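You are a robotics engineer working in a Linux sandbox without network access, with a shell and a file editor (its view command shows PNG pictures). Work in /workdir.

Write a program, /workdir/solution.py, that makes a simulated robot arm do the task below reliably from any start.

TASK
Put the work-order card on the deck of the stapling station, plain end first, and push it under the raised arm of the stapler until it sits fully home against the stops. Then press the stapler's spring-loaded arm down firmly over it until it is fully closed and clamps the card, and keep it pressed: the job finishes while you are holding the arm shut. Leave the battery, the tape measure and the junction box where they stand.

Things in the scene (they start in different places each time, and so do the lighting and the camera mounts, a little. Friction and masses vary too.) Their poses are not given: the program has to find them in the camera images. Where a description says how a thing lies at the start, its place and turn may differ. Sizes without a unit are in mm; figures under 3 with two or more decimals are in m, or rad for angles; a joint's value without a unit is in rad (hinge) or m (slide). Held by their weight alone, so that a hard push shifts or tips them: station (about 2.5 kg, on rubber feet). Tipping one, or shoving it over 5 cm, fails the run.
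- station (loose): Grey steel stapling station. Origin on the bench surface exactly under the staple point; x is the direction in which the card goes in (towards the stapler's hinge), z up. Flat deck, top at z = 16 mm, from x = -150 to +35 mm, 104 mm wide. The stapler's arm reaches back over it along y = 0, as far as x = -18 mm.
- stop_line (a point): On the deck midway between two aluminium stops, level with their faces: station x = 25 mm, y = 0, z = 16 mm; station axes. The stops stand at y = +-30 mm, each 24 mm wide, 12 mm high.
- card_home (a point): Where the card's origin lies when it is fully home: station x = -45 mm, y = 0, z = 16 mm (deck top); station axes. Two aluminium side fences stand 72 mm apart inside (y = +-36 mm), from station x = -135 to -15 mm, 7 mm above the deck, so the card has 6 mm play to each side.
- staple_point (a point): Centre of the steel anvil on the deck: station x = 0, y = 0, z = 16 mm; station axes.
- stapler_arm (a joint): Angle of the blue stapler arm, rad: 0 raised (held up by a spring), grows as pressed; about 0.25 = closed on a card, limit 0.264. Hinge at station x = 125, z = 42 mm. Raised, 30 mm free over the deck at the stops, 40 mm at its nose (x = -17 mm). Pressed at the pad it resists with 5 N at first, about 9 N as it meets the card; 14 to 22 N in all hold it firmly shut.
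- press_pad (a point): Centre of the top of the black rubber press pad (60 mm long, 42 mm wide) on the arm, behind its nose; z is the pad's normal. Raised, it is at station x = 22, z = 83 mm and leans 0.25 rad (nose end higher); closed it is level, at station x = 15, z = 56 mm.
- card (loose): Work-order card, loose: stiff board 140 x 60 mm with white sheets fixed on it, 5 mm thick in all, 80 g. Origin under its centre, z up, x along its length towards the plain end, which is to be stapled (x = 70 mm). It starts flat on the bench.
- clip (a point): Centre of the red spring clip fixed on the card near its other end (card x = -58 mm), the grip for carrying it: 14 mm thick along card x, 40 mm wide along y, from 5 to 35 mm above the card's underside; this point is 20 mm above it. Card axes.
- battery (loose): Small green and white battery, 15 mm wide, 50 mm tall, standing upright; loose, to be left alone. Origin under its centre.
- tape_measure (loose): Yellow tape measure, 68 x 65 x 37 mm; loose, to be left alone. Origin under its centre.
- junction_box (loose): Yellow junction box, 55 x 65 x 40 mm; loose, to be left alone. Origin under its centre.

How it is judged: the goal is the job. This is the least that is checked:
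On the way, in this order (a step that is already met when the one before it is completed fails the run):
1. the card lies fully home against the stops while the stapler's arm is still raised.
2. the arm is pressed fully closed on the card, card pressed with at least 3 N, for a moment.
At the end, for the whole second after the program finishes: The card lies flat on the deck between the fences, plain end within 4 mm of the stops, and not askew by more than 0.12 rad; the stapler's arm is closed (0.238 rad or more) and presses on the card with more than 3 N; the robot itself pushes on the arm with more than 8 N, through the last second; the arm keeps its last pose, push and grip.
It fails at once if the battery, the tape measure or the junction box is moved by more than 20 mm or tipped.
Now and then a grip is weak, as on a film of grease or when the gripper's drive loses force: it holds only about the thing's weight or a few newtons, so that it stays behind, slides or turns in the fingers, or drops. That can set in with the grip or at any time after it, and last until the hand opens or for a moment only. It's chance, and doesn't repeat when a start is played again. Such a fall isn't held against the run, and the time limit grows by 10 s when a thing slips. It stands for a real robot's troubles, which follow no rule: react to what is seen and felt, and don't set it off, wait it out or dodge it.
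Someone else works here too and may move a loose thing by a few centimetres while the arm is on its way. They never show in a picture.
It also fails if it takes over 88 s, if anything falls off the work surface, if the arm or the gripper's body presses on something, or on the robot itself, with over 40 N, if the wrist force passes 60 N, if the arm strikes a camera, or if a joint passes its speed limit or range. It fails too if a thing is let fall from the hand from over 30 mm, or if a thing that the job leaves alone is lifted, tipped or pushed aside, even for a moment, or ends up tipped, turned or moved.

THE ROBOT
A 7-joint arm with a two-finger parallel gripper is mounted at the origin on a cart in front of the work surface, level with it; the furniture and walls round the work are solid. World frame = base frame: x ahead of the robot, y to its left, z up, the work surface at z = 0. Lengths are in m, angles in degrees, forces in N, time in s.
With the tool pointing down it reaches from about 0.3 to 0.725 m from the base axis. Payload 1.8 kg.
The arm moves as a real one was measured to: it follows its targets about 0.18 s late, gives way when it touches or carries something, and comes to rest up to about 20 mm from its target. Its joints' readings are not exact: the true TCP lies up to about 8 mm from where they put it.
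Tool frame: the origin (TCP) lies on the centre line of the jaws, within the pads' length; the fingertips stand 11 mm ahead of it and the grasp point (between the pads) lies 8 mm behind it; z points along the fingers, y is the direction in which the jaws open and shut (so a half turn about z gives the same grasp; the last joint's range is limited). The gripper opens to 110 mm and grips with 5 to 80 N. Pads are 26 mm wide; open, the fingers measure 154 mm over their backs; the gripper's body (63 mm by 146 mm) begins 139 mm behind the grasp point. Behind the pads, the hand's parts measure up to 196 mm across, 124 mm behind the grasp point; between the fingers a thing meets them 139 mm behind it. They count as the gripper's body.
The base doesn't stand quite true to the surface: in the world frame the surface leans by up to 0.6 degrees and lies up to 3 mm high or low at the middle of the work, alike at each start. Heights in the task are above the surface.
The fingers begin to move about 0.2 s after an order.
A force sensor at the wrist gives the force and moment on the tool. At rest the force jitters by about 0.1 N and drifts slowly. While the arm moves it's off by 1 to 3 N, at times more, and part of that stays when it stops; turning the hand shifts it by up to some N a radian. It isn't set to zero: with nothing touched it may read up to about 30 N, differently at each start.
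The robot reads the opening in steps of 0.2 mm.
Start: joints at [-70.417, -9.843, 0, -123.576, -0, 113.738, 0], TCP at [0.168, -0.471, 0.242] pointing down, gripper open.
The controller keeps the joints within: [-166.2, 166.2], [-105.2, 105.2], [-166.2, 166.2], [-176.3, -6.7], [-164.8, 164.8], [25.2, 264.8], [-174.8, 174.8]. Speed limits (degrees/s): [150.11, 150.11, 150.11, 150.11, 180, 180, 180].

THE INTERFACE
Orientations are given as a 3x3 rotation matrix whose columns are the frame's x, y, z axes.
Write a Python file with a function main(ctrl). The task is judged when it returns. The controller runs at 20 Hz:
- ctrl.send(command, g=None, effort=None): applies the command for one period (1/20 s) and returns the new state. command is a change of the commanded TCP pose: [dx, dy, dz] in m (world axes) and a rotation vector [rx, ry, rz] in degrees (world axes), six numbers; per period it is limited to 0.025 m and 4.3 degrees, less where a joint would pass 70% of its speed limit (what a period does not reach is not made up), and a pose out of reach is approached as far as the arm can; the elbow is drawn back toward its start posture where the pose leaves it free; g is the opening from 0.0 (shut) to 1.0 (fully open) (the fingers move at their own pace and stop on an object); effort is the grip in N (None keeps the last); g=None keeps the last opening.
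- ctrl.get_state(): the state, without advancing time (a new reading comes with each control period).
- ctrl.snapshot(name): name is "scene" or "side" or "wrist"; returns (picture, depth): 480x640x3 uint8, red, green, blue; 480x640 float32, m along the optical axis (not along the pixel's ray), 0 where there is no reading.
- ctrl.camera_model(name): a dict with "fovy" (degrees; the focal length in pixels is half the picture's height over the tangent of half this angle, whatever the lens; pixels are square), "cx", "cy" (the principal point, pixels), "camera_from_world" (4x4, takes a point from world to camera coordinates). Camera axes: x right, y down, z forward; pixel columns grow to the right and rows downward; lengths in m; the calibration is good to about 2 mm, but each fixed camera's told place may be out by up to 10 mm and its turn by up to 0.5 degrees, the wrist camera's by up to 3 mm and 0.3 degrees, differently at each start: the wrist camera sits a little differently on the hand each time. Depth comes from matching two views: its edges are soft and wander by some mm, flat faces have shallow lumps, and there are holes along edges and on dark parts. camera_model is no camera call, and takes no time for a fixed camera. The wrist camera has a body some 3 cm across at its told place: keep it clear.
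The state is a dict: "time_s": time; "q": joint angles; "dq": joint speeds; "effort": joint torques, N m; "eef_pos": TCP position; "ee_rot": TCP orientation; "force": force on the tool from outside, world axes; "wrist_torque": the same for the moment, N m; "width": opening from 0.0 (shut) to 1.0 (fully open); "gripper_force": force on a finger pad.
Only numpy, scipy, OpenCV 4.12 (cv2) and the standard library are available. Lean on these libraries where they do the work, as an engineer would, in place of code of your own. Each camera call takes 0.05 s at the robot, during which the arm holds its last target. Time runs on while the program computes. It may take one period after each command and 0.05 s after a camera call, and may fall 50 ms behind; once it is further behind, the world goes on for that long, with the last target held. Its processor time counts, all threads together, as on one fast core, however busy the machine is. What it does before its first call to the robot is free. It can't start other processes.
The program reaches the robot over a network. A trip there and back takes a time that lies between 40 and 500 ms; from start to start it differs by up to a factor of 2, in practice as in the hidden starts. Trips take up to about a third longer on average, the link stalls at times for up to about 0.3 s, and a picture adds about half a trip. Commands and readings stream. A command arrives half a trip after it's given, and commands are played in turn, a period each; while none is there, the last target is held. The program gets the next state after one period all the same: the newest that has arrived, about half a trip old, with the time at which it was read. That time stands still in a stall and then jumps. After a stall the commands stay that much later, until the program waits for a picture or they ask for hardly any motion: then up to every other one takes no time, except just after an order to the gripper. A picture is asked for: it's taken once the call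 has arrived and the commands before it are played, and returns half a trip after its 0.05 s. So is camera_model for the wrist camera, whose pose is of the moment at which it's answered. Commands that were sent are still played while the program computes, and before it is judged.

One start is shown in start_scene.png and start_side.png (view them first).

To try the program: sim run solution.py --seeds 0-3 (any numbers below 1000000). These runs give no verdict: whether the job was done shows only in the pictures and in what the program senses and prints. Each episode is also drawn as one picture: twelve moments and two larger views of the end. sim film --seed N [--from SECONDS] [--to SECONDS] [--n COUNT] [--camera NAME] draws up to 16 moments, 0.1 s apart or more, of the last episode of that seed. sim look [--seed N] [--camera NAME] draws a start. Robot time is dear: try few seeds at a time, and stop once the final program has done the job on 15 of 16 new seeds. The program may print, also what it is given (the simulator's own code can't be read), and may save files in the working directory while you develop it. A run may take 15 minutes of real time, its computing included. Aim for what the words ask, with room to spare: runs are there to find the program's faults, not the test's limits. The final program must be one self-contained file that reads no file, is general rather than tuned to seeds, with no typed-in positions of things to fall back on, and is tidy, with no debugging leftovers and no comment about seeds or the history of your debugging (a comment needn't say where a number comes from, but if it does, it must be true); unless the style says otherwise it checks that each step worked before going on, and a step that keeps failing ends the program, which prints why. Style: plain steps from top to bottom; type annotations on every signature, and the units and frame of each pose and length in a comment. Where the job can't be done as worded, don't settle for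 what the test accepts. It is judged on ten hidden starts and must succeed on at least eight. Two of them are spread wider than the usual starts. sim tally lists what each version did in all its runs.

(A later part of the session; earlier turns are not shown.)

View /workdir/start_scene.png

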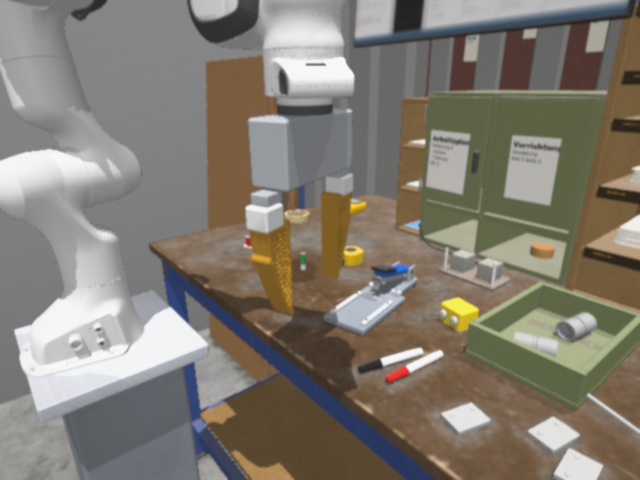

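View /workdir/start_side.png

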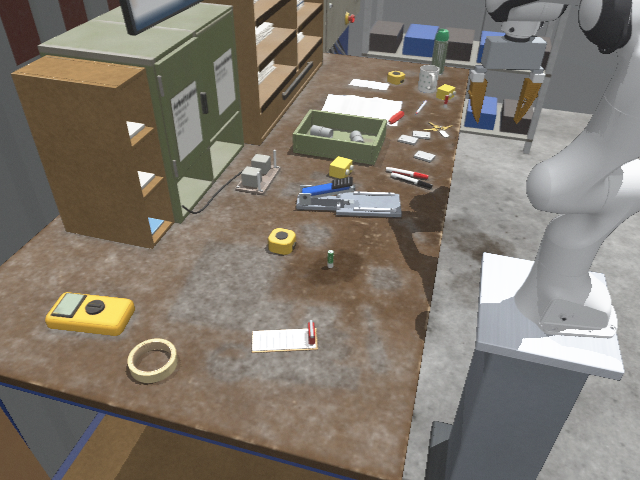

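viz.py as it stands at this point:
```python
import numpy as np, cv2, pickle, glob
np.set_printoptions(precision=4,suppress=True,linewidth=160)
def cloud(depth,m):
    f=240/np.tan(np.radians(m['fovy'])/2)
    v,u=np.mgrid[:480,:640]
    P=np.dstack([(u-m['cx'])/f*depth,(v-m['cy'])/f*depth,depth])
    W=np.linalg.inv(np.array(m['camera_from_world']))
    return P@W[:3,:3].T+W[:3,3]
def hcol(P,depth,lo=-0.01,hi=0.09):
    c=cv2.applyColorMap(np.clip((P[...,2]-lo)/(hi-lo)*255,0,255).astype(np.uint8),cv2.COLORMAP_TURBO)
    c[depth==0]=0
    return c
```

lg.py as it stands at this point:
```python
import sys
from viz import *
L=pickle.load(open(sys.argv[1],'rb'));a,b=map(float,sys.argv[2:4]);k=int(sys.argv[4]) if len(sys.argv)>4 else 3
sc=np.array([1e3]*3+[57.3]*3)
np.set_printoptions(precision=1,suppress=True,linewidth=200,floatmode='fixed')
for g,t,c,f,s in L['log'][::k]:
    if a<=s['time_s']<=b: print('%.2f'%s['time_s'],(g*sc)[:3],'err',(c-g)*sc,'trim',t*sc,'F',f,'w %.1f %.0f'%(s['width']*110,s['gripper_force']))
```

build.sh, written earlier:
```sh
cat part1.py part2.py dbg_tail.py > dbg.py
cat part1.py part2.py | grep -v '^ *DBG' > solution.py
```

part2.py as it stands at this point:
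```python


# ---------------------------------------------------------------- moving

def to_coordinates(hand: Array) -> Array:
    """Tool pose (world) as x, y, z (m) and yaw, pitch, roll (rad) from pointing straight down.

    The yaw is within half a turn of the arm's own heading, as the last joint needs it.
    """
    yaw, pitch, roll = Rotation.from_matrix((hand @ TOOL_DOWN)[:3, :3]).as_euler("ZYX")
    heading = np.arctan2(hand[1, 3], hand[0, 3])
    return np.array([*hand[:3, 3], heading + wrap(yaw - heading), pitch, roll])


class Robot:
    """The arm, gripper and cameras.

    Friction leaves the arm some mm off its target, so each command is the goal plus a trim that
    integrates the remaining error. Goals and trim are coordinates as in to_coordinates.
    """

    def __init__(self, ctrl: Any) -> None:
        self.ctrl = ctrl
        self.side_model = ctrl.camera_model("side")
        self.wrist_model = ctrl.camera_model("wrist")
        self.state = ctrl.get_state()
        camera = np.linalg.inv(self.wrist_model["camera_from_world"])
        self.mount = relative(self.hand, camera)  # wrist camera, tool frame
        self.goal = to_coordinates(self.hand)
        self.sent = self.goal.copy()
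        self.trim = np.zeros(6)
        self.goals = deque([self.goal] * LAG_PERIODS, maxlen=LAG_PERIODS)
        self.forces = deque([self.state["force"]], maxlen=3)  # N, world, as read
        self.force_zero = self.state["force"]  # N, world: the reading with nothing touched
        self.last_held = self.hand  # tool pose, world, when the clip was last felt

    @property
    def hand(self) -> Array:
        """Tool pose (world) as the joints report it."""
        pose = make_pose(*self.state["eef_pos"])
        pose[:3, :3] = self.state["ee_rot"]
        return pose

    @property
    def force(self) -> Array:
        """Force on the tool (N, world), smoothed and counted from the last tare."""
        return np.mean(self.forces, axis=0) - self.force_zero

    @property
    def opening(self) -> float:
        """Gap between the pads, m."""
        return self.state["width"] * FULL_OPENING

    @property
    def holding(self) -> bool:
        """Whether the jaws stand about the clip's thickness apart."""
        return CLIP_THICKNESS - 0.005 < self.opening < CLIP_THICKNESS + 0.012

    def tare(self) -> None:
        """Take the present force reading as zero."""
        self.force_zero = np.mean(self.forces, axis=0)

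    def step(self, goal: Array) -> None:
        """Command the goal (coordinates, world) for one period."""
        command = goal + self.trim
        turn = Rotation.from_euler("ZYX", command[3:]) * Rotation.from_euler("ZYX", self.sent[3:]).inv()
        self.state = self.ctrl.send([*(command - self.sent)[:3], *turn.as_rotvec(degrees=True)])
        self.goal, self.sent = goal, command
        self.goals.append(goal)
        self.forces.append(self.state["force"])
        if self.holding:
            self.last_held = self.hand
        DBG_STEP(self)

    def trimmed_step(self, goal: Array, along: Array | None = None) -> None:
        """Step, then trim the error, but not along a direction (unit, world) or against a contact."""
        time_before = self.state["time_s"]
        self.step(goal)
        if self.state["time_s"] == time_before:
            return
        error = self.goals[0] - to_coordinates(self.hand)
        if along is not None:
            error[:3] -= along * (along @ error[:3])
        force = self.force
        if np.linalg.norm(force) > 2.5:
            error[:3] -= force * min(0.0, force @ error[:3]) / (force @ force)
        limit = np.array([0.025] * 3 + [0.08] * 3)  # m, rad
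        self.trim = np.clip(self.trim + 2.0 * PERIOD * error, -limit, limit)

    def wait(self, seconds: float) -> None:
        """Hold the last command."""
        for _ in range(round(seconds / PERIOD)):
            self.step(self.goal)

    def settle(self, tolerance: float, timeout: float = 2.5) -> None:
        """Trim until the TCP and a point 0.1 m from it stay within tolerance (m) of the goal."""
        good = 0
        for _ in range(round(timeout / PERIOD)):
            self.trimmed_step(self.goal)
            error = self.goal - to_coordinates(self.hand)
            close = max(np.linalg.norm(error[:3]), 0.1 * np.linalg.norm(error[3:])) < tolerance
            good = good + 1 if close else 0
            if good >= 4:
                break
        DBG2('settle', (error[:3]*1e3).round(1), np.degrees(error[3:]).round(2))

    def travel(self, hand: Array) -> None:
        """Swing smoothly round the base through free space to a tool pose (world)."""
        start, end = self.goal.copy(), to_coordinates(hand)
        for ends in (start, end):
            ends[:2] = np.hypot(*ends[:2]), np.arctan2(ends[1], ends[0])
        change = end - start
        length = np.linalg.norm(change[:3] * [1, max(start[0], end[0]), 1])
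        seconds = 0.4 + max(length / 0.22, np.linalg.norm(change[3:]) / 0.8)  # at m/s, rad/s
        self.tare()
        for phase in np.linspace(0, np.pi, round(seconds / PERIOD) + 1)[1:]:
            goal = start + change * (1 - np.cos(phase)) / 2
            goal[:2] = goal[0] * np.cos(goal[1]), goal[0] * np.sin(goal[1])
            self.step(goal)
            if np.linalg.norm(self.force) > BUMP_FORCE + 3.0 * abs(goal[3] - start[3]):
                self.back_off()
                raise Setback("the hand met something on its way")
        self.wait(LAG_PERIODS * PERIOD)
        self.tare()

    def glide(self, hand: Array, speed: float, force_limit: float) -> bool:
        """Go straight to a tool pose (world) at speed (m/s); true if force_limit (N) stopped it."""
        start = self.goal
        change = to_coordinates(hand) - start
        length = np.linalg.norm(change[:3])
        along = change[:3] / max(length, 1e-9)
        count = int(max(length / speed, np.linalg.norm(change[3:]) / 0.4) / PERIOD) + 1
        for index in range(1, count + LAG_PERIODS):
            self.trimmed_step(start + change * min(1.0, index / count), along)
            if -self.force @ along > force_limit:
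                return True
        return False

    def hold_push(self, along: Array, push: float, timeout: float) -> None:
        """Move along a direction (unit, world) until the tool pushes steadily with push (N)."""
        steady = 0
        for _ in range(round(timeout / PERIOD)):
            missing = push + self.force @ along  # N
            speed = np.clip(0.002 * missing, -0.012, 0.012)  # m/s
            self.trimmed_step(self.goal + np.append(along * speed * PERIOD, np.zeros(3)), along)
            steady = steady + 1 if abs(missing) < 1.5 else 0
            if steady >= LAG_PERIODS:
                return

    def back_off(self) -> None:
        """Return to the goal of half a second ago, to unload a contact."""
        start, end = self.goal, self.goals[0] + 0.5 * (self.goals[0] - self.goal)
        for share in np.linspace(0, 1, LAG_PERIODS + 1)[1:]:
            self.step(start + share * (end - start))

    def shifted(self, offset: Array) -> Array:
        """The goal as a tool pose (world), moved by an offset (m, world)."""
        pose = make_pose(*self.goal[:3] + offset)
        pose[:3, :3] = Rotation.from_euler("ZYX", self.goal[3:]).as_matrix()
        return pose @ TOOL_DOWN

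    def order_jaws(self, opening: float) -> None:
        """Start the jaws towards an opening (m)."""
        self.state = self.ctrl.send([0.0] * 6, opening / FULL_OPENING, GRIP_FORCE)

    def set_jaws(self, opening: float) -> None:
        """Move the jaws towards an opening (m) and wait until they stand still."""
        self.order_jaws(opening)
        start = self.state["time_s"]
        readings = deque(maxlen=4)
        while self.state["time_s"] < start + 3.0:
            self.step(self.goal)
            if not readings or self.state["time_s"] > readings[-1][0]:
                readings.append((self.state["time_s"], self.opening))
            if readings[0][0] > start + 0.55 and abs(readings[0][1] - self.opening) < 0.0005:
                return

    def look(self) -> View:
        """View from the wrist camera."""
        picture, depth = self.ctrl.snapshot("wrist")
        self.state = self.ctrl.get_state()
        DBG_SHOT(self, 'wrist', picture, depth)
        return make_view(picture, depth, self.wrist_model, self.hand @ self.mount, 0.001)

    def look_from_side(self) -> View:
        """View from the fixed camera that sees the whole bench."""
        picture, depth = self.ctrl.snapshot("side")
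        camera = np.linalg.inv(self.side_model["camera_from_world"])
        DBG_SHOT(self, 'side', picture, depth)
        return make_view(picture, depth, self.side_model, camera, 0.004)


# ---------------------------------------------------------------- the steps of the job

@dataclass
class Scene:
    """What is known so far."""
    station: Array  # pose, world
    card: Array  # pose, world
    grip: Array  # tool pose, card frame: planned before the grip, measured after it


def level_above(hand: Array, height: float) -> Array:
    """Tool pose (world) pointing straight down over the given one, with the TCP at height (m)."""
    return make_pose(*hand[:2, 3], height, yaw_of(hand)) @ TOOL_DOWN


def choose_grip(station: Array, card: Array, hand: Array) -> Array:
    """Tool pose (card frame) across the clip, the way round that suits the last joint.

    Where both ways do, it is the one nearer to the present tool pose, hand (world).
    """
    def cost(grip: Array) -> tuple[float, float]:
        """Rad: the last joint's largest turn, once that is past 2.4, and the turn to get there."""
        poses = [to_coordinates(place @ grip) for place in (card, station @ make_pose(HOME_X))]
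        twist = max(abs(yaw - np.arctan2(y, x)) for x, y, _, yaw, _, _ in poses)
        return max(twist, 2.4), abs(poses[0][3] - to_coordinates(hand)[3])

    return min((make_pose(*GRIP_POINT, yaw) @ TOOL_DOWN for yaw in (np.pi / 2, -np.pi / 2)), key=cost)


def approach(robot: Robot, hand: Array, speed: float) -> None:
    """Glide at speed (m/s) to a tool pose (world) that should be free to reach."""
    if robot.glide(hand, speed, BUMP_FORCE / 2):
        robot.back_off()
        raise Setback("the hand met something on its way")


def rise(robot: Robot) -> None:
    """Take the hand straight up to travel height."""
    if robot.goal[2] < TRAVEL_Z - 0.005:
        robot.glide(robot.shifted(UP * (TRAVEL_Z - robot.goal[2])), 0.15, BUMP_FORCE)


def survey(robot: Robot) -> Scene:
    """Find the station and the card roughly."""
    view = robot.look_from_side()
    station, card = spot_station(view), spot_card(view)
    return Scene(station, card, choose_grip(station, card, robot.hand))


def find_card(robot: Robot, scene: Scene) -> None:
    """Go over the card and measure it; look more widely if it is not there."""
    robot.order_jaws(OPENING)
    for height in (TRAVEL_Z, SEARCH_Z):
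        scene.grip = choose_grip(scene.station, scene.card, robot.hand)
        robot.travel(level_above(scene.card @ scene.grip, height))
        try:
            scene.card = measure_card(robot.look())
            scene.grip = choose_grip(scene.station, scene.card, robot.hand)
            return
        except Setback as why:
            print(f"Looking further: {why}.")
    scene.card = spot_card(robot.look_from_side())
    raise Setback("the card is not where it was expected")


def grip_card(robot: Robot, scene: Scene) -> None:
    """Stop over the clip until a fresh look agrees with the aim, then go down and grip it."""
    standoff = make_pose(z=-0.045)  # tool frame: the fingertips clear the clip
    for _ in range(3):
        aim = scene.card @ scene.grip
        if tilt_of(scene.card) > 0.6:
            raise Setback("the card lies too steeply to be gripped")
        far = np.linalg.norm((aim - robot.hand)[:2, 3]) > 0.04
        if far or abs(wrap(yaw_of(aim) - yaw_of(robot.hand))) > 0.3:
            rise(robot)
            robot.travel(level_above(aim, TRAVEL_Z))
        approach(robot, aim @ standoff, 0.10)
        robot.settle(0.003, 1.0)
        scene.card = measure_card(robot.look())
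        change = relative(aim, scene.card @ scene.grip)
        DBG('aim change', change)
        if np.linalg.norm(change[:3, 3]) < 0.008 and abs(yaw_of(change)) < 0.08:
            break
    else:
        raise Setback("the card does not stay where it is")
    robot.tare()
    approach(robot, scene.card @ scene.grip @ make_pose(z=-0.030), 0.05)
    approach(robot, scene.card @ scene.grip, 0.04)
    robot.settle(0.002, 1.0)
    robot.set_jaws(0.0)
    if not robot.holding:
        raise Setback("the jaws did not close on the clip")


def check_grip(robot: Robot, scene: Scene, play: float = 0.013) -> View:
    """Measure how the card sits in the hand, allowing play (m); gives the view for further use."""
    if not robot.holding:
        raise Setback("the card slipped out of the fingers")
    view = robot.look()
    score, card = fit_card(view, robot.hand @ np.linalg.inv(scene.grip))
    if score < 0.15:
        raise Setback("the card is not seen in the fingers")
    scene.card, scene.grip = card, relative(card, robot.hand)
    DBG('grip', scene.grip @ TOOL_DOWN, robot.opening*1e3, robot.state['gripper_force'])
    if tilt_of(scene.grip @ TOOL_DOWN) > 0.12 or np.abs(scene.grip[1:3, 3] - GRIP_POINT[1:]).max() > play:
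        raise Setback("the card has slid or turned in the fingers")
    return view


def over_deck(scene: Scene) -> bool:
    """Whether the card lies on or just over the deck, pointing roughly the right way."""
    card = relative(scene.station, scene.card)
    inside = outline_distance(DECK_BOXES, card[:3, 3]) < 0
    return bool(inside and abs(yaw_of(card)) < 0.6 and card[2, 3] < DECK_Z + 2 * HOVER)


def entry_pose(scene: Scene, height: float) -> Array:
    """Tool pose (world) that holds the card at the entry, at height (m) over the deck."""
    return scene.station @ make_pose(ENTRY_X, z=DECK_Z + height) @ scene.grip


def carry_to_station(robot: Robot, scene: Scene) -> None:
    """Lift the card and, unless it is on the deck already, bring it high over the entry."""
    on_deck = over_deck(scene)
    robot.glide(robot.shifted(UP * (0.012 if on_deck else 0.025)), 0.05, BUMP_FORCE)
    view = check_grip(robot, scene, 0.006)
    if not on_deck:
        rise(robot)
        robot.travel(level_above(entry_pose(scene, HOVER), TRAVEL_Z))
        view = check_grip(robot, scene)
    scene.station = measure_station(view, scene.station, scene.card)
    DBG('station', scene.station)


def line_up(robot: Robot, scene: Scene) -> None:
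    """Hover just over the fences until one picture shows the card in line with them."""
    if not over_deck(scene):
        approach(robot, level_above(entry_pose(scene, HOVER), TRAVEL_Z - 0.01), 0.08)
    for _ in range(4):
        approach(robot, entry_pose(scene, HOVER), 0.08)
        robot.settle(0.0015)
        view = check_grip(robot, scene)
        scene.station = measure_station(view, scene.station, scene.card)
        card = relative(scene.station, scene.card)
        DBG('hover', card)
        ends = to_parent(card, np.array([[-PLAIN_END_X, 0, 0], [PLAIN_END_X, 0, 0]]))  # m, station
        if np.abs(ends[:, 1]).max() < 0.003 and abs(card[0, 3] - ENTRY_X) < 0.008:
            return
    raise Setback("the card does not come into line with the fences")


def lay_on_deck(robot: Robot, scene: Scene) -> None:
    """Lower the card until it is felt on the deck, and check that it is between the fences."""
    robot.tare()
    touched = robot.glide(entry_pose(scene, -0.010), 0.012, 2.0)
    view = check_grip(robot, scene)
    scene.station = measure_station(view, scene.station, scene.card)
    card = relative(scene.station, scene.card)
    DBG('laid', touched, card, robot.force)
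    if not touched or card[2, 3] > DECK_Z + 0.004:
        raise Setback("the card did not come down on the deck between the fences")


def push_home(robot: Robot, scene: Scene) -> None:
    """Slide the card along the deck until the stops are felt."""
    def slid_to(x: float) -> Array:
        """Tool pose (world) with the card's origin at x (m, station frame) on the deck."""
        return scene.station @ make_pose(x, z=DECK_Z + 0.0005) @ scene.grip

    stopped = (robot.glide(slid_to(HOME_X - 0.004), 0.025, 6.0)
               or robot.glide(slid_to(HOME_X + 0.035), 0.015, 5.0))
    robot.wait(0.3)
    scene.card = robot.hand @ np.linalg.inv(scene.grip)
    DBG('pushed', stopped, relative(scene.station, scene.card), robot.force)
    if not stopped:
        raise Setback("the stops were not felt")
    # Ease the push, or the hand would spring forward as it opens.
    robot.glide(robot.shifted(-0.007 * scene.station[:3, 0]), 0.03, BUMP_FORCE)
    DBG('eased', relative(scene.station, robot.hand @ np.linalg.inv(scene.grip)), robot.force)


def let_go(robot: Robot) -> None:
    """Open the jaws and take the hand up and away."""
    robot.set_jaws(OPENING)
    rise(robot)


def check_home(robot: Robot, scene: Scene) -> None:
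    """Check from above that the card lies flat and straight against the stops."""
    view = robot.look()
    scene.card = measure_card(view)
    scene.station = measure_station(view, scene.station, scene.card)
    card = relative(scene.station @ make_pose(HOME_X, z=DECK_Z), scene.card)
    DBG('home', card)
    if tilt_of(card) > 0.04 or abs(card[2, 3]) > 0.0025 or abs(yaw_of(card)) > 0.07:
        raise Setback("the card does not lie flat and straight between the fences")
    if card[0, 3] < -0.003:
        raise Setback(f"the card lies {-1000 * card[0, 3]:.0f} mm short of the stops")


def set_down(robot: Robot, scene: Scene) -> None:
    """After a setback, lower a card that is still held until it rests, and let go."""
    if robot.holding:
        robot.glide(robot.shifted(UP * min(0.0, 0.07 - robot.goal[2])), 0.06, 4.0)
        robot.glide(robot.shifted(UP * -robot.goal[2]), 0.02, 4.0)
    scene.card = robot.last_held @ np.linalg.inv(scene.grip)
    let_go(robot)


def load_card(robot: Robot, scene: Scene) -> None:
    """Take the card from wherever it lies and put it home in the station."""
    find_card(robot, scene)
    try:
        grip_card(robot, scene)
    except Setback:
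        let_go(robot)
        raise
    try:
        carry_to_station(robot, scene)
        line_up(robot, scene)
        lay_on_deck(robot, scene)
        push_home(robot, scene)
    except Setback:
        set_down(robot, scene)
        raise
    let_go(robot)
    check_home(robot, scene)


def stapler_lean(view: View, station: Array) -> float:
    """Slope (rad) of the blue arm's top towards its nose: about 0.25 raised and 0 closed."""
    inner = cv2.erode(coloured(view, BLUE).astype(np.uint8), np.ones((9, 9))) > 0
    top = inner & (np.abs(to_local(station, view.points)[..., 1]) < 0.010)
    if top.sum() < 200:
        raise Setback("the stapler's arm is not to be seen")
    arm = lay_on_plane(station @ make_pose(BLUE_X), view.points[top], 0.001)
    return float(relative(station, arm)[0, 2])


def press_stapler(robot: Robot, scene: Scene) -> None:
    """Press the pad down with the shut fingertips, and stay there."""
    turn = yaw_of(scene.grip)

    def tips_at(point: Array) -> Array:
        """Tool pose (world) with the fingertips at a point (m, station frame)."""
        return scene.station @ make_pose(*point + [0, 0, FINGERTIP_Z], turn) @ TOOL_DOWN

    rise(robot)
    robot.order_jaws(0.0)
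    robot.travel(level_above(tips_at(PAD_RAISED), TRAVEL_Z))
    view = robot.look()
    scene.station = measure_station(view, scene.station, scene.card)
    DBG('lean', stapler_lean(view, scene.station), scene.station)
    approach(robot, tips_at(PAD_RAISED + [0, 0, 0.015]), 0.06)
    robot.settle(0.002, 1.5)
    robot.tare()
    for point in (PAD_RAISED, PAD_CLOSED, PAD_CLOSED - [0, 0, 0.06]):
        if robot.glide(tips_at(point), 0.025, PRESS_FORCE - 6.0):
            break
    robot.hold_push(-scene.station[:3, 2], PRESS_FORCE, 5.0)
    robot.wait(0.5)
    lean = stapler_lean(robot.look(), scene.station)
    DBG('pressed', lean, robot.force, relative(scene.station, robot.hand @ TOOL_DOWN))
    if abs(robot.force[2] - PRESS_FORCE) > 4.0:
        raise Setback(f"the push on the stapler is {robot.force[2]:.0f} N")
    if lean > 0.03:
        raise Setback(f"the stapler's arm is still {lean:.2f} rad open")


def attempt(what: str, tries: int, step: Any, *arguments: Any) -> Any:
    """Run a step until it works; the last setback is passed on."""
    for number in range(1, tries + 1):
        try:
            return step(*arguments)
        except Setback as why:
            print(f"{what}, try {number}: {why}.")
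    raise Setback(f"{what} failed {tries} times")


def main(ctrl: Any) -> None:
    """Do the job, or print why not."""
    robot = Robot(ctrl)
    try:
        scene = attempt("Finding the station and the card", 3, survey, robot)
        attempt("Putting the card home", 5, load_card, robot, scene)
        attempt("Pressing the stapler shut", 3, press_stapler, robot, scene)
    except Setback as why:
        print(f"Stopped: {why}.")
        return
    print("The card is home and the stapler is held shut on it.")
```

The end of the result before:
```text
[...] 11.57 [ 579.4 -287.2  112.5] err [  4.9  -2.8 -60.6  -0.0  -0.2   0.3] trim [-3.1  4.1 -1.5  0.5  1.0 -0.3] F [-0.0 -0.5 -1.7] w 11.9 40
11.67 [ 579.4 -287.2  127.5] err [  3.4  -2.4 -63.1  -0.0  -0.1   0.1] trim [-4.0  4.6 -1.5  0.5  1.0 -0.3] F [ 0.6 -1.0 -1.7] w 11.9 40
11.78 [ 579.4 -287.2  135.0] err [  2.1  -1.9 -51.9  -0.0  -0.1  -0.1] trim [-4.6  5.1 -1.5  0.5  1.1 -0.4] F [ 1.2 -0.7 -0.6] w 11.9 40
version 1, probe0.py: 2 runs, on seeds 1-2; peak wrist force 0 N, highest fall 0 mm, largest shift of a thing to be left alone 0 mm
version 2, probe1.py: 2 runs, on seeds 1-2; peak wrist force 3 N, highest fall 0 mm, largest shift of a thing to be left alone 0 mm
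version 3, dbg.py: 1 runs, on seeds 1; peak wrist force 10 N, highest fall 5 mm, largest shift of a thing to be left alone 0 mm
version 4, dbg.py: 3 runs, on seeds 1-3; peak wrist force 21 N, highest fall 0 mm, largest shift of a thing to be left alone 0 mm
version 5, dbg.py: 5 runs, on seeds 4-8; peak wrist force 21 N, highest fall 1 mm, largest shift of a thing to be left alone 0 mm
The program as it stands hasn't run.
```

```bash
cd /workdir; python3 - <<'E'
s=open('part2.py').read()
s=s.replace('''        """Whether the jaws stand about the clip's thickness apart."""
        return CLIP_THICKNESS - 0.005 < self.opening < CLIP_THICKNESS + 0.012
''','''        """Whether something keeps the jaws from shutting."""
        return self.jaw_order == 0.0 and self.opening > 0.002
''')
s=s.replace('''        self.last_held = self.hand  # tool pose, world, when the clip was last felt
''','''        self.jaw_order = FULL_OPENING  # m
        self.last_held = self.hand  # tool pose, world, when something was last in the jaws
''')
s=s.replace('''        self.state = self.ctrl.send([0.0] * 6, opening''','''        self.jaw_order = opening
        self.state = self.ctrl.send([0.0] * 6, opening''')
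s=s.replace("[0.025] * 3","[0.04] * 3")
s=s.replace('''    def back_off(self)''','''    def reverse_trim(self) -> None:
        """Prepare to go back up after coming down: friction will then push the other way."""
        self.trim[:2] *= -1

    def back_off(self)''')
s=s.replace('''    if not robot.holding:
        raise Setback("the jaws did not close on the clip")''','''    if abs(robot.opening - CLIP_THICKNESS) > 0.005:
        raise Setback("the jaws did not close on the clip")''')
a=s.index("def carry_to_station");b=s.index("def line_up")
s=s[:a]+'''def carry_to_station(robot: Robot, scene: Scene) -> None:
    """Lift the card and, unless it is on the deck already, bring it high over the entry."""
    on_deck = over_deck(scene)
    robot.reverse_trim()
    robot.glide(robot.shifted(UP * (0.015 if on_deck else 0.030)), 0.05, BUMP_FORCE)
    view = check_grip(robot, scene, 0.006)
    if robot.state["gripper_force"] < GRIP_FORCE / 4:
        raise Setback("the grip is too weak to carry the card")
    if not on_deck:
        rise(robot)
        if not robot.holding:
            raise Setback("the card slipped out of the fingers")
        robot.travel(level_above(entry_pose(scene, HOVER), TRAVEL_Z))
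        view = check_grip(robot, scene)
    scene.station = measure_station(view, scene.station, scene.card)
    DBG('station', scene.station)


'''+s[b:]
a=s.index("    stopped = (robot.glide");b=s.index("def let_go")
s=s[:a]+'''    if not robot.glide(slid_to(HOME_X - 0.004), 0.025, 6.0):
        robot.glide(slid_to(HOME_X + 0.030), 0.015, 5.0)
    robot.wait(0.3)
    scene.card = robot.hand @ np.linalg.inv(scene.grip)
    DBG('pushed', relative(scene.station, scene.card), robot.force)
    # Ease the push, or the hand would spring forward as it opens.
    robot.glide(robot.shifted(-0.007 * scene.station[:3, 0]), 0.03, BUMP_FORCE)


'''+s[b:]
s=s.replace('"""Slide the card along the deck until the stops are felt."""','"""Slide the card along the deck until the stops are felt; check_home judges the result."""')
s=s.replace('''def find_card(''','''def check_room(view: View, aim: Array) -> None:
    """Check in a view from travel height that the open fingers can reach a tool pose (world)."""
    x, y, z = np.abs(to_local(aim @ make_pose(z=-0.025), view.points[clear_of(view.height > 0.1)])).T
    in_the_way = (x < 0.015) & (np.abs(y - OPENING / 2 - 0.004) < 0.010) & (z < 0.028)
    DBG('room', in_the_way.sum())
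    if in_the_way.sum() > 80:
        raise Setback("something stands too close to the clip for the fingers to get at it")


def find_card(''')
open('part2.py','w').write(s)
E
sh build.sh
cat > an6.py <<'E'
from viz import *
exec(open('dbg.py').read())
for fn in sorted(glob.glob('d/r_*'))[1:]:
    sh=pickle.load(open(fn,'rb'))['shots']
    V=lambda i,n=.001: make_view(*sh[i][1:5],n)
    S=spot_station(V(0,.004));v=V(1);c=measure_card(v);check_room(v,c@make_pose(*GRIP_POINT,np.pi/2)@TOOL_DOWN)
    for i in(-3,-2):
        v=V(i);c=measure_card(v);s=measure_station(v,S,c);DBG(i,relative(s@make_pose(HOME_X,z=DECK_Z),c),_L['txt'][-4:-2])
        if i==-3: check_room(v,c@make_pose(*GRIP_POINT,np.pi/2)@TOOL_DOWN)
E
python3 an6.py | grep -v spot_
```

```text
  0.0 room 0
  0.0 -3 [-0.8 0.1 0.3 | y-0.4 p-0.1 r0.1] ['  0.0 card 0.480 0.230', '  0.0 card -0.130 0.070']
  0.0 room 0
  0.0 -2 [-0.5 0.8 0.3 | y-0.3 p-0.0 r-0.3] ['  0.0 card 0.500 0.230', '  0.0 card -0.650 0.080']
  0.0 room 0
  0.0 -3 [-0.2 0.8 0.5 | y0.1 p-0.1 r-0.0] ['  0.0 card -0.230 0.060', '  0.0 card 0.570 0.250']
  0.0 room 0
  0.0 -2 [0.1 1.3 0.6 | y0.0 p-0.2 r0.2] ['  0.0 card -0.650 0.070', '  0.0 card 0.460 0.250']
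  0.0 room 0
  0.0 -3 [-0.8 1.1 0.4 | y0.0 p0.1 r-0.6] ['  0.0 card 0.490 0.250', '  0.0 card -0.100 0.080']
  0.0 room 0
  0.0 -2 [-0.7 1.3 0.3 | y0.4 p0.1 r0.0] ['  0.0 card -0.640 0.070', '  0.0 card 0.520 0.270']
  0.0 room 0
  0.0 -3 [-0.2 0.5 0.4 | y-0.3 p-0.1 r0.0] ['  0.0 card -0.260 0.070', '  0.0 card 0.550 0.220']
  0.0 room 0
  0.0 -2 [0.3 0.1 0.4 | y-0.4 p0.1 r-0.4] ['  0.0 card -0.690 0.040', '  0.0 card 0.530 0.260']
  0.0 room 0
  0.0 -3 [-0.3 0.7 0.4 | y0.5 p-0.1 r-0.6] ['  0.0 card -0.120 0.060', '  0.0 card 0.480 0.230']
  0.0 room 0
  0.0 -2 [-0.8 0.5 0.3 | y0.6 p-0.0 r0.6] ['  0.0 card -0.630 0.070', '  0.0 card 0.450 0.220']
  0.0 room 0
  0.0 -3 [0.2 0.6 0.4 | y-0.5 p0.1 r-0.1] ['  0.0 card -0.270 0.060', '  0.0 card 0.570 0.260']
  0.0 room 0
  0.0 -2 [-0.3 0.6 0.5 | y-0.7 p-0.0 r0.1] ['  0.0 card -0.720 0.090', '  0.0 card 0.470 0.250']
  0.0 room 0
  0.0 -3 [-0.5 -0.2 0.3 | y-1.3 p-0.0 r0.2] ['  0.0 card -0.230 0.070', '  0.0 card 0.510 0.240']
  0.0 room 0
  0.0 -2 [-1.4 -0.2 0.4 | y-0.8 p-0.1 r0.1] ['  0.0 card -0.650 0.060', '  0.0 card 0.550 0.220']
  0.0 room 0
  0.0 -3 [-0.7 1.0 0.4 | y0.1 p-0.0 r0.1] ['  0.0 card 0.460 0.220', '  0.0 card -0.200 0.070']
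  0.0 room 0
  0.0 -2 [-0.4 0.9 0.4 | y0.1 p0.1 r-0.1] ['  0.0 card 0.520 0.220', '  0.0 card -0.750 0.070']
```

```bash
cd /workdir; python3 - <<'E'
s=open('part2.py').read()
s=s.replace('''            scene.card = measure_card(robot.look())
            scene.grip = choose_grip(scene.station, scene.card, robot.hand)
            return
        except Setback as why:
            print(f"Looking further: {why}.")
''','''            view = robot.look()
            scene.card = measure_card(view)
        except Setback as why:
            print(f"Looking further: {why}.")
            continue
        scene.grip = choose_grip(scene.station, scene.card, robot.hand)
        check_room(view, scene.card @ scene.grip)
        DBG('found', scene.card)
        return
''')
s=s.replace('''def check_home(robot: Robot, scene: Scene) -> None:
    """Check from above that the card lies flat and straight against the stops."""
    view = robot.look()
''','''def fingertips_at(scene: Scene, point: Array) -> Array:
    """Tool pose (world) with the fingertips at a point (m, station frame), turned as for the clip."""
    return scene.station @ make_pose(*point + UP * FINGERTIP_Z, yaw_of(scene.grip)) @ TOOL_DOWN


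def check_home(robot: Robot, scene: Scene) -> None:
    """Go over the press pad and check that the card lies flat and straight against the stops."""
    robot.order_jaws(0.0)
    robot.travel(level_above(fingertips_at(scene, PAD_RAISED), TRAVEL_Z))
    view = robot.look()
''')
a=s.index("    turn = yaw_of(scene.grip)\n");b=s.index("    approach(robot, tips_at")
s=s[:a]+s[b:]
s=s.replace("(robot, tips_at(","(robot, fingertips_at(scene, ").replace("glide(tips_at(","glide(fingertips_at(scene, ")
open('part2.py','w').write(s)
E
cat > inj.py <<'E'

_I={'armed':None,'n':0}
_step=Robot.step
def _istep(self,goal):
    if _I['armed'] is not None:
        _I['n']+=1
        if _I['n']==_I['armed']:
            DBG('INJECT open',self.hand@TOOL_DOWN); self.state=self.ctrl.send([0.]*6,IOPEN/FULL_OPENING)
        if _I['n']==_I['armed']+ILEN:
            self.state=self.ctrl.send([0.]*6,self.jaw_order/FULL_OPENING); _I['armed']=None
    _step(self,goal)
Robot.step=_istep
def _wrap(name,delay):
    f=globals()[name];done=[]
    def g(*a,**k):
        if not done: done.append(1);_I['armed']=delay;_I['n']=0
        return f(*a,**k)
    globals()[name]=g
E
sh build.sh
mk(){ (cat dbg.py inj.py; echo "IOPEN=$4;ILEN=$5;_wrap('$2',$3)") > $1; }
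mk injA.py carry_to_station 62 0.018 10
mk injB.py line_up 3 0.018 10
sim run injA.py --seeds 3; sim run injB.py --seeds 6
```

```text
seed 3: ran (57.77 s, 1.56 s of it while the program computed)
  peaks (forces smoothed over 0.04 s; joint_speed as a share of its limit): {'wrist_N': 20.26, 'joint_speed': 0.25}; upsets: ['card was moved 25 mm at 3.8 s']
  printed:
      0.0 spot_station 0.261 1
      0.0 level 86.896
      0.0 spot_card [-0.26, 0.68]
      5.6 room 0
      5.6 found [581.0 197.1 2.0 | y-26.6 p-0.8 r-0.8]
      8.0 aim change [1.3 -2.4 -1.6 | y-0.0 p0.3 r-0.1]
     12.8 grip [-57.2 -1.8 22.3 | y90.1 p0.1 r-0.2] 11.880 40.000
     15.4 INJECT open [522.4 120.2 126.1 | y68.8 p1.7 r0.1]
    Putting the card home, try 1: the card slipped out of the fingers.
     20.2 room 0
     20.2 found [523.8 -32.4 1.3 | y-13.2 p-0.1 r-0.8]
     23.9 aim change [1.9 1.7 -2.2 | y-0.0 p0.0 r-0.2]
     28.6 grip [-57.2 -1.4 22.2 | y90.1 p0.1 r-0.2] 11.880 40.000
     31.8 grip [-56.7 -1.4 22.3 | y90.1 p0.1 r-0.2] 11.880 40.000
     31.8 station [454.1 -171.5 1.9 | y4.2 p0.4 r-1.3]
     36.3 grip [-56.9 -1.4 22.3 | y90.1 p0.1 r-0.1] 11.880 40.000
     36.3 hover [-104.7 -6.5 34.8 | y-0.5 p0.0 r-0.9]
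     38.1 grip [-57.0 -1.4 22.1 | y90.1 p-0.1 r-0.2] 11.880 40.000
     38.1 hover [-104.2 1.1 33.9 | y0.4 p0.2 r0.1]
     41.0 grip [-57.9 -1.6 22.2 | y90.3 p-0.0 r-0.1] 11.880 40.000
     41.0 laid True [-103.2 -1.1 16.5 | y-0.3 p-0.1 r-0.0] [-1.173  0.665  3.148]
     45.6 pushed [-45.7 -0.0 16.0 | y-0.3 p0.7 r0.3] [-7.292 -0.708  6.137]
     49.2 home [-1.2 0.5 0.3 | y0.4 p0.0 r0.1]
     56.0 pressed 0.001 [-2.775  1.267 19.772] [15.7 -0.3 64.3 | y90.1 p0.0 r-0.1]
    The card is home and the stapler is held shut on it.
    d/r_215424970.pkl
seed 3 drawn, picture: /workdir/pics/film_14_3.png
1 run
seed 6: ran (52.75 s, 1.36 s of it while the program computed)
  peaks (forces smoothed over 0.04 s; joint_speed as a share of its limit): {'wrist_N': 19.08, 'joint_speed': 0.26}
  printed:
      0.0 spot_station 0.429 1
      0.0 level 87.788
      0.0 spot_card [-0.25, 0.58]
      3.8 room 0
      3.8 found [636.5 -302.1 3.9 | y-11.6 p-0.3 r-1.4]
      6.3 aim change [-2.6 1.1 -1.1 | y-0.0 p-0.5 r-0.2]
     11.0 grip [-53.5 -1.2 22.4 | y-90.1 p-0.1 r0.0] 11.880 40.000
     16.1 grip [-52.9 -1.2 22.2 | y-90.1 p-0.1 r0.1] 11.880 40.000
     16.1 station [513.9 182.0 2.6 | y-5.2 p-0.5 r-0.4]
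     16.7 INJECT open [352.3 213.1 130.8 | y-94.5 p0.1 r-1.9]
    Putting the card home, try 1: the card slipped out of the fingers.
     23.5 room 0
     23.5 found [409.6 203.1 21.6 | y-10.9 p-0.6 r7.7]
     25.5 aim change [-1.0 1.2 0.0 | y-0.2 p0.2 r-0.0]
     29.2 grip [-53.9 -0.3 22.9 | y-90.3 p0.0 r0.0] 11.880 40.000
     29.2 station [511.7 184.1 3.7 | y-5.0 p-0.6 r-0.3]
     32.8 grip [-53.7 -0.3 23.0 | y-90.2 p0.1 r-0.0] 11.880 40.000
     32.8 hover [-104.8 -0.1 33.7 | y-0.1 p0.0 r-0.3]
     35.6 grip [-54.6 -0.2 22.9 | y-90.2 p-0.1 r0.0] 11.880 40.000
     35.6 laid True [-104.9 -0.4 16.7 | y0.1 p-0.2 r0.2] [-0.265 -0.234  2.648]
     40.1 pushed [-45.3 -0.8 15.5 | y0.2 p0.8 r-0.4] [-6.846  0.637  4.208]
     43.8 home [0.1 0.7 0.4 | y-0.3 p0.2 r-0.2]
     51.1 pressed 0.004 [-0.594  2.514 18.444] [15.9 2.1 65.3 | y-90.3 p0.2 r0.2]
    The card is home and the stapler is held shut on it.
    d/r_215462759.pkl
seed 6 drawn, picture: /workdir/pics/film_15_6.png
1 run
```

```bash
cd /workdir; sim film --seed 3 --from 15 --to 31 --n 12 --camera side; python3 lg.py d/r_215424970.pkl 11.8 14.5 3; echo; python3 lg.py d/r_215424970.pkl 31.5 38.2 4; sim tally | tail -3
```

```text
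picture: /workdir/pics/part_0_3.png
11.88 [527.5 225.8  25.8] err [ 0.0  0.2 -1.6  0.0 -0.1  0.0] trim [ 6.4  6.0 -1.9  0.6 -0.7 -0.1] F [-0.5 -0.3  0.4] w 11.9 40
12.03 [527.5 225.8  30.8] err [ 0.0  0.2 -6.6  0.0 -0.1  0.0] trim [-6.4 -6.1 -1.9  0.6 -0.7 -0.1] F [-0.6 -0.4  0.9] w 11.9 40
12.17 [527.5 225.8  38.3] err [  0.0   0.2 -14.1   0.0  -0.1   0.0] trim [-6.4 -6.1 -1.9  0.6 -0.7 -0.1] F [-0.8 -0.6  1.2] w 11.9 40
12.32 [527.5 225.8  45.8] err [ -0.3  -0.9 -21.6   0.1  -0.1   0.1] trim [-6.4 -6.2 -1.9  0.5 -0.6 -0.1] F [-0.1  0.7  1.1] w 11.9 40
12.49 [527.5 225.8  53.3] err [ -1.3  -5.9 -28.3   0.1  -0.0   0.1] trim [-6.2 -5.4 -1.9  0.5 -0.6 -0.2] F [-0.0 -0.2 -1.4] w 11.9 40
12.62 [527.5 225.8  55.8] err [  0.2  -6.6 -26.7   0.0  -0.3  -0.2] trim [-5.9 -3.5 -1.9  0.5 -0.6 -0.2] F [ 0.2 -0.5 -1.7] w 11.9 40
12.79 [527.5 225.8  55.8] err [  3.3  -5.1 -18.3   0.0  -0.8  -0.7] trim [-6.2 -1.7 -1.9  0.5 -0.5 -0.1] F [ 0.3  0.3 -1.1] w 11.9 40
13.29 [527.5 225.8  70.2] err [  0.6  -0.6 -23.9   0.4  -0.8  -0.6] trim [-7.0 -0.6 -1.9  0.4 -0.2  0.1] F [-0.3 -0.4 -1.4] w 11.9 40
13.47 [527.5 225.8  91.8] err [  0.3  -0.9 -45.4   0.4  -0.8  -0.6] trim [-7.2 -0.4 -1.9  0.3  0.0  0.3] F [ 0.3 -0.1 -1.4] w 11.9 40
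13.62 [527.5 225.8 113.4] err [ -2.6  -2.3 -60.2   0.3  -0.3  -0.2] trim [-7.0 -0.0 -1.9  0.2  0.2  0.5] F [-0.2 -0.3 -3.4] w 11.9 40
13.77 [527.5 225.8 135.0] err [ -3.1  -2.5 -61.8   0.2   0.1  -0.0] trim [-6.1  0.6 -2.2  0.1  0.2  0.5] F [-0.9 -1.0 -1.6] w 11.9 40
13.92 [527.5 225.8 135.0] err [ -1.9  -1.8 -36.2   0.1   0.1  -0.1] trim [-5.3  1.3 -2.2  0.1  0.2  0.5] F [-0.4 -0.8 -1.0] w 11.9 40
14.07 [527.5 225.8 135.0] err [ -0.9  -1.0 -13.8   0.0  -0.0  -0.2] trim [-4.8  1.8 -2.2  0.1  0.2  0.6] F [-1.3  0.6  0.1] w 11.9 40
14.21 [527.5 222.4 135.0] err [-0.3  3.0 -6.5 -0.2 -0.3 -0.4] trim [-4.8  1.9 -2.2  0.1  0.2  0.6] F [ 0.8 -0.4 -0.1] w 11.9 40
14.37 [527.6 212.4 135.0] err [-0.9 12.8 -6.6 -0.8 -0.2 -0.3] trim [-4.8  1.9 -2.2  0.1  0.2  0.6] F [ 1.6 -0.5 -1.2] w 11.9 40

31.57 [ 291.8 -187.3  135.0] err [11.3  3.4 -7.1 -2.3 -0.7  0.4] trim [-0.7  2.5 -1.8 -0.6  0.0 -0.1] F [-1.0 -0.4  0.1] w 11.9 40
31.77 [ 291.8 -187.3  135.0] err [ 4.7  2.4 -6.5 -1.6 -0.8  0.1] trim [-0.7  2.5 -1.8 -0.6  0.0 -0.1] F [-0.7 -1.1  0.7] w 11.9 40
32.33 [ 293.2 -183.4  125.0] err [ 1.6 -2.8  3.8  3.2 -0.3  0.3] trim [-1.3  2.9 -1.8 -0.2  0.1 -0.2] F [ 0.1  0.5 -0.4] w 11.9 40
32.53 [ 293.2 -183.4  125.0] err [-1.1 -1.5  1.7  2.6 -0.5  0.6] trim [-2.1  3.4 -1.7  0.2  0.3 -0.4] F [-0.2 -0.0 -0.0] w 11.9 40
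32.73 [ 293.2 -183.4  117.3] err [-6.2  2.8  4.6  1.6 -0.9  1.2] trim [-0.8  3.2 -1.6 -0.3  0.5 -0.7] F [ 0.6  0.3 -0.0] w 11.9 40
32.93 [ 293.2 -183.4  101.8] err [-6.1  3.2 18.6  1.3 -1.1  1.0] trim [ 1.9  1.9 -1.6 -0.9  0.8 -1.3] F [ 0.1  0.2 -0.0] w 11.9 40
33.13 [ 293.2 -183.4   86.4] err [-3.3  2.6 25.6  0.8 -0.7  0.0] trim [ 3.9  0.8 -1.6 -1.4  1.0 -1.5] F [-0.2  0.2  0.7] w 11.9 40
33.33 [ 293.2 -183.4   70.9] err [-1.6  2.8 25.6  0.3 -0.4 -0.6] trim [ 5.0 -0.3 -1.6 -1.6  1.0 -1.5] F [ 0.0 -0.5  0.2] w 11.9 40
33.53 [ 293.2 -183.4   59.3] err [-0.2  2.7 21.3 -0.2 -0.3 -0.8] trim [ 5.4 -1.4 -1.6 -1.7  1.0 -1.2] F [-0.1 -0.6  0.0] w 11.9 40
33.73 [ 293.2 -183.4   59.3] err [ 0.9  2.2  6.2 -0.4 -0.1 -0.7] trim [ 5.4 -2.4 -1.6 -1.6  1.0 -1.0] F [ 0.7  1.2 -0.6] w 11.9 40
33.93 [ 293.2 -183.4   59.3] err [-0.9  2.6 -3.7 -0.5 -0.3  0.0] trim [ 5.2 -3.3 -1.4 -1.4  1.0 -0.8] F [-0.1  1.0 -0.8] w 11.9 40
34.12 [ 293.2 -183.4   59.3] err [-2.0  2.6 -5.2 -0.5 -0.4  0.2] trim [ 5.8 -4.4  0.5 -1.2  1.2 -0.9] F [-0.0  0.1 -0.3] w 11.9 40
34.33 [ 293.2 -183.4   59.3] err [-2.0  2.2 -5.0 -0.5 -0.3  0.3] trim [ 6.6 -5.4  2.5 -1.0  1.3 -0.9] F [ 0.2  0.5 -0.4] w 11.9 40
34.51 [ 293.2 -183.4   59.3] err [-0.9  1.2 -4.1 -0.5 -0.1  0.2] trim [ 7.3 -6.1  4.4 -0.8  1.4 -1.0] F [-0.2  0.8 -0.3] w 11.9 40
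34.73 [ 293.2 -183.4   59.3] err [ 0.9 -0.2 -2.6 -0.5  0.0  0.0] trim [ 7.3 -6.4  5.8 -0.6  1.4 -1.1] F [ 0.2  0.3 -0.6] w 11.9 40
34.93 [ 293.2 -183.4   59.3] err [ 2.0 -1.1 -1.7 -0.4  0.2 -0.0] trim [ 6.8 -6.2  6.7 -0.4  1.4 -1.1] F [ 0.3  0.5 -0.2] w 11.9 40
35.12 [ 293.2 -183.4   59.3] err [ 2.5 -1.6 -1.2 -0.4  0.2 -0.1] trim [ 5.9 -5.6  7.3 -0.3  1.3 -1.1] F [-0.0  0.3 -0.5] w 11.9 40
35.33 [ 293.2 -183.4   59.3] err [ 2.6 -1.8 -1.0 -0.4  0.3 -0.1] trim [ 4.9 -5.0  7.7 -0.1  1.2 -1.0] F [ 0.0  0.3 -0.6] w 11.9 40
35.53 [ 293.2 -183.4   59.3] err [ 3.0 -2.2 -0.3 -0.4  0.4 -0.2] trim [ 3.8 -4.2  8.0  0.1  1.1 -1.0] F [-0.2  0.5 -0.3] w 11.9 40
35.73 [ 293.2 -183.4   59.3] err [ 3.4 -2.5  0.4 -0.4  0.4 -0.3] trim [ 2.5 -3.3  8.1  0.3  0.9 -0.9] F [ 0.3  0.3 -0.2] w 11.9 40
35.93 [ 293.2 -183.4   59.3] err [ 3.6 -2.9  0.8 -0.3  0.5 -0.3] trim [ 1.1 -2.2  7.8  0.4  0.7 -0.8] F [0.3 0.4 0.0] w 11.9 40
36.13 [ 293.2 -183.4   59.3] err [ 3.6 -3.2  1.0 -0.1  0.5 -0.3] trim [-0.3 -1.0  7.5  0.5  0.5 -0.7] F [ 0.2  0.4 -0.3] w 11.9 40
36.69 [ 294.1 -180.5   59.1] err [ 0.5 -5.4  0.9 -0.4  0.8  0.0] trim [-1.7  0.3  7.1  0.6  0.3 -0.5] F [-0.0  0.4 -0.3] w 11.9 40
36.90 [ 294.1 -180.5   59.1] err [ 0.4 -5.2  0.9 -0.4  0.8  0.1] trim [-2.5  0.5  6.9  0.5  0.2 -0.5] F [ 0.1  0.3 -0.2] w 11.9 40
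36.95 [ 294.1 -180.5   59.1] err [ 0.2 -4.5  0.7 -0.2  0.6  0.1] trim [-2.8  0.6  6.8  0.4  0.2 -0.5] F [ 0.4  0.4 -0.4] w 11.9 40
37.30 [ 294.1 -180.5   59.1] err [-0.6 -2.9  0.3  0.1  0.2  0.1] trim [-2.7  1.5  6.6  0.4  0.1 -0.6] F [ 0.5  0.7 -0.2] w 11.9 40
37.49 [ 294.1 -180.5   59.1] err [-0.6 -2.7  0.3  0.0  0.2  0.1] trim [-2.5  2.7  6.5  0.4 -0.0 -0.6] F [0.6 0.4 0.0] w 11.9 40
37.70 [ 294.1 -180.5   59.1] err [-0.5 -2.3  0.3 -0.0  0.1  0.1] trim [-2.2  3.7  6.4  0.4 -0.1 -0.7] F [0.6 0.3 0.0] w 11.9 40
37.89 [ 294.1 -180.5   59.1] err [-0.2 -1.5  0.3 -0.0  0.0  0.0] trim [-2.1  4.5  6.3  0.4 -0.1 -0.7] F [ 0.2  0.4 -0.1] w 11.9 40
38.09 [ 294.1 -180.5   59.1] err [ 0.2 -0.6  0.3 -0.1 -0.0  0.0] trim [-2.0  5.0  6.2  0.4 -0.1 -0.7] F [ 0.1  0.3 -0.2] w 11.9 40
version 6, injA.py: 1 runs, on seeds 3; peak wrist force 20 N, highest fall 28 mm, largest shift of a thing to be left alone 85 mm
version 7, injB.py: 1 runs, on seeds 6; peak wrist force 19 N, highest fall 45 mm, largest shift of a thing to be left alone 0 mm
The program as it stands hasn't run.
```

View /workdir/pics/part_0_3.png

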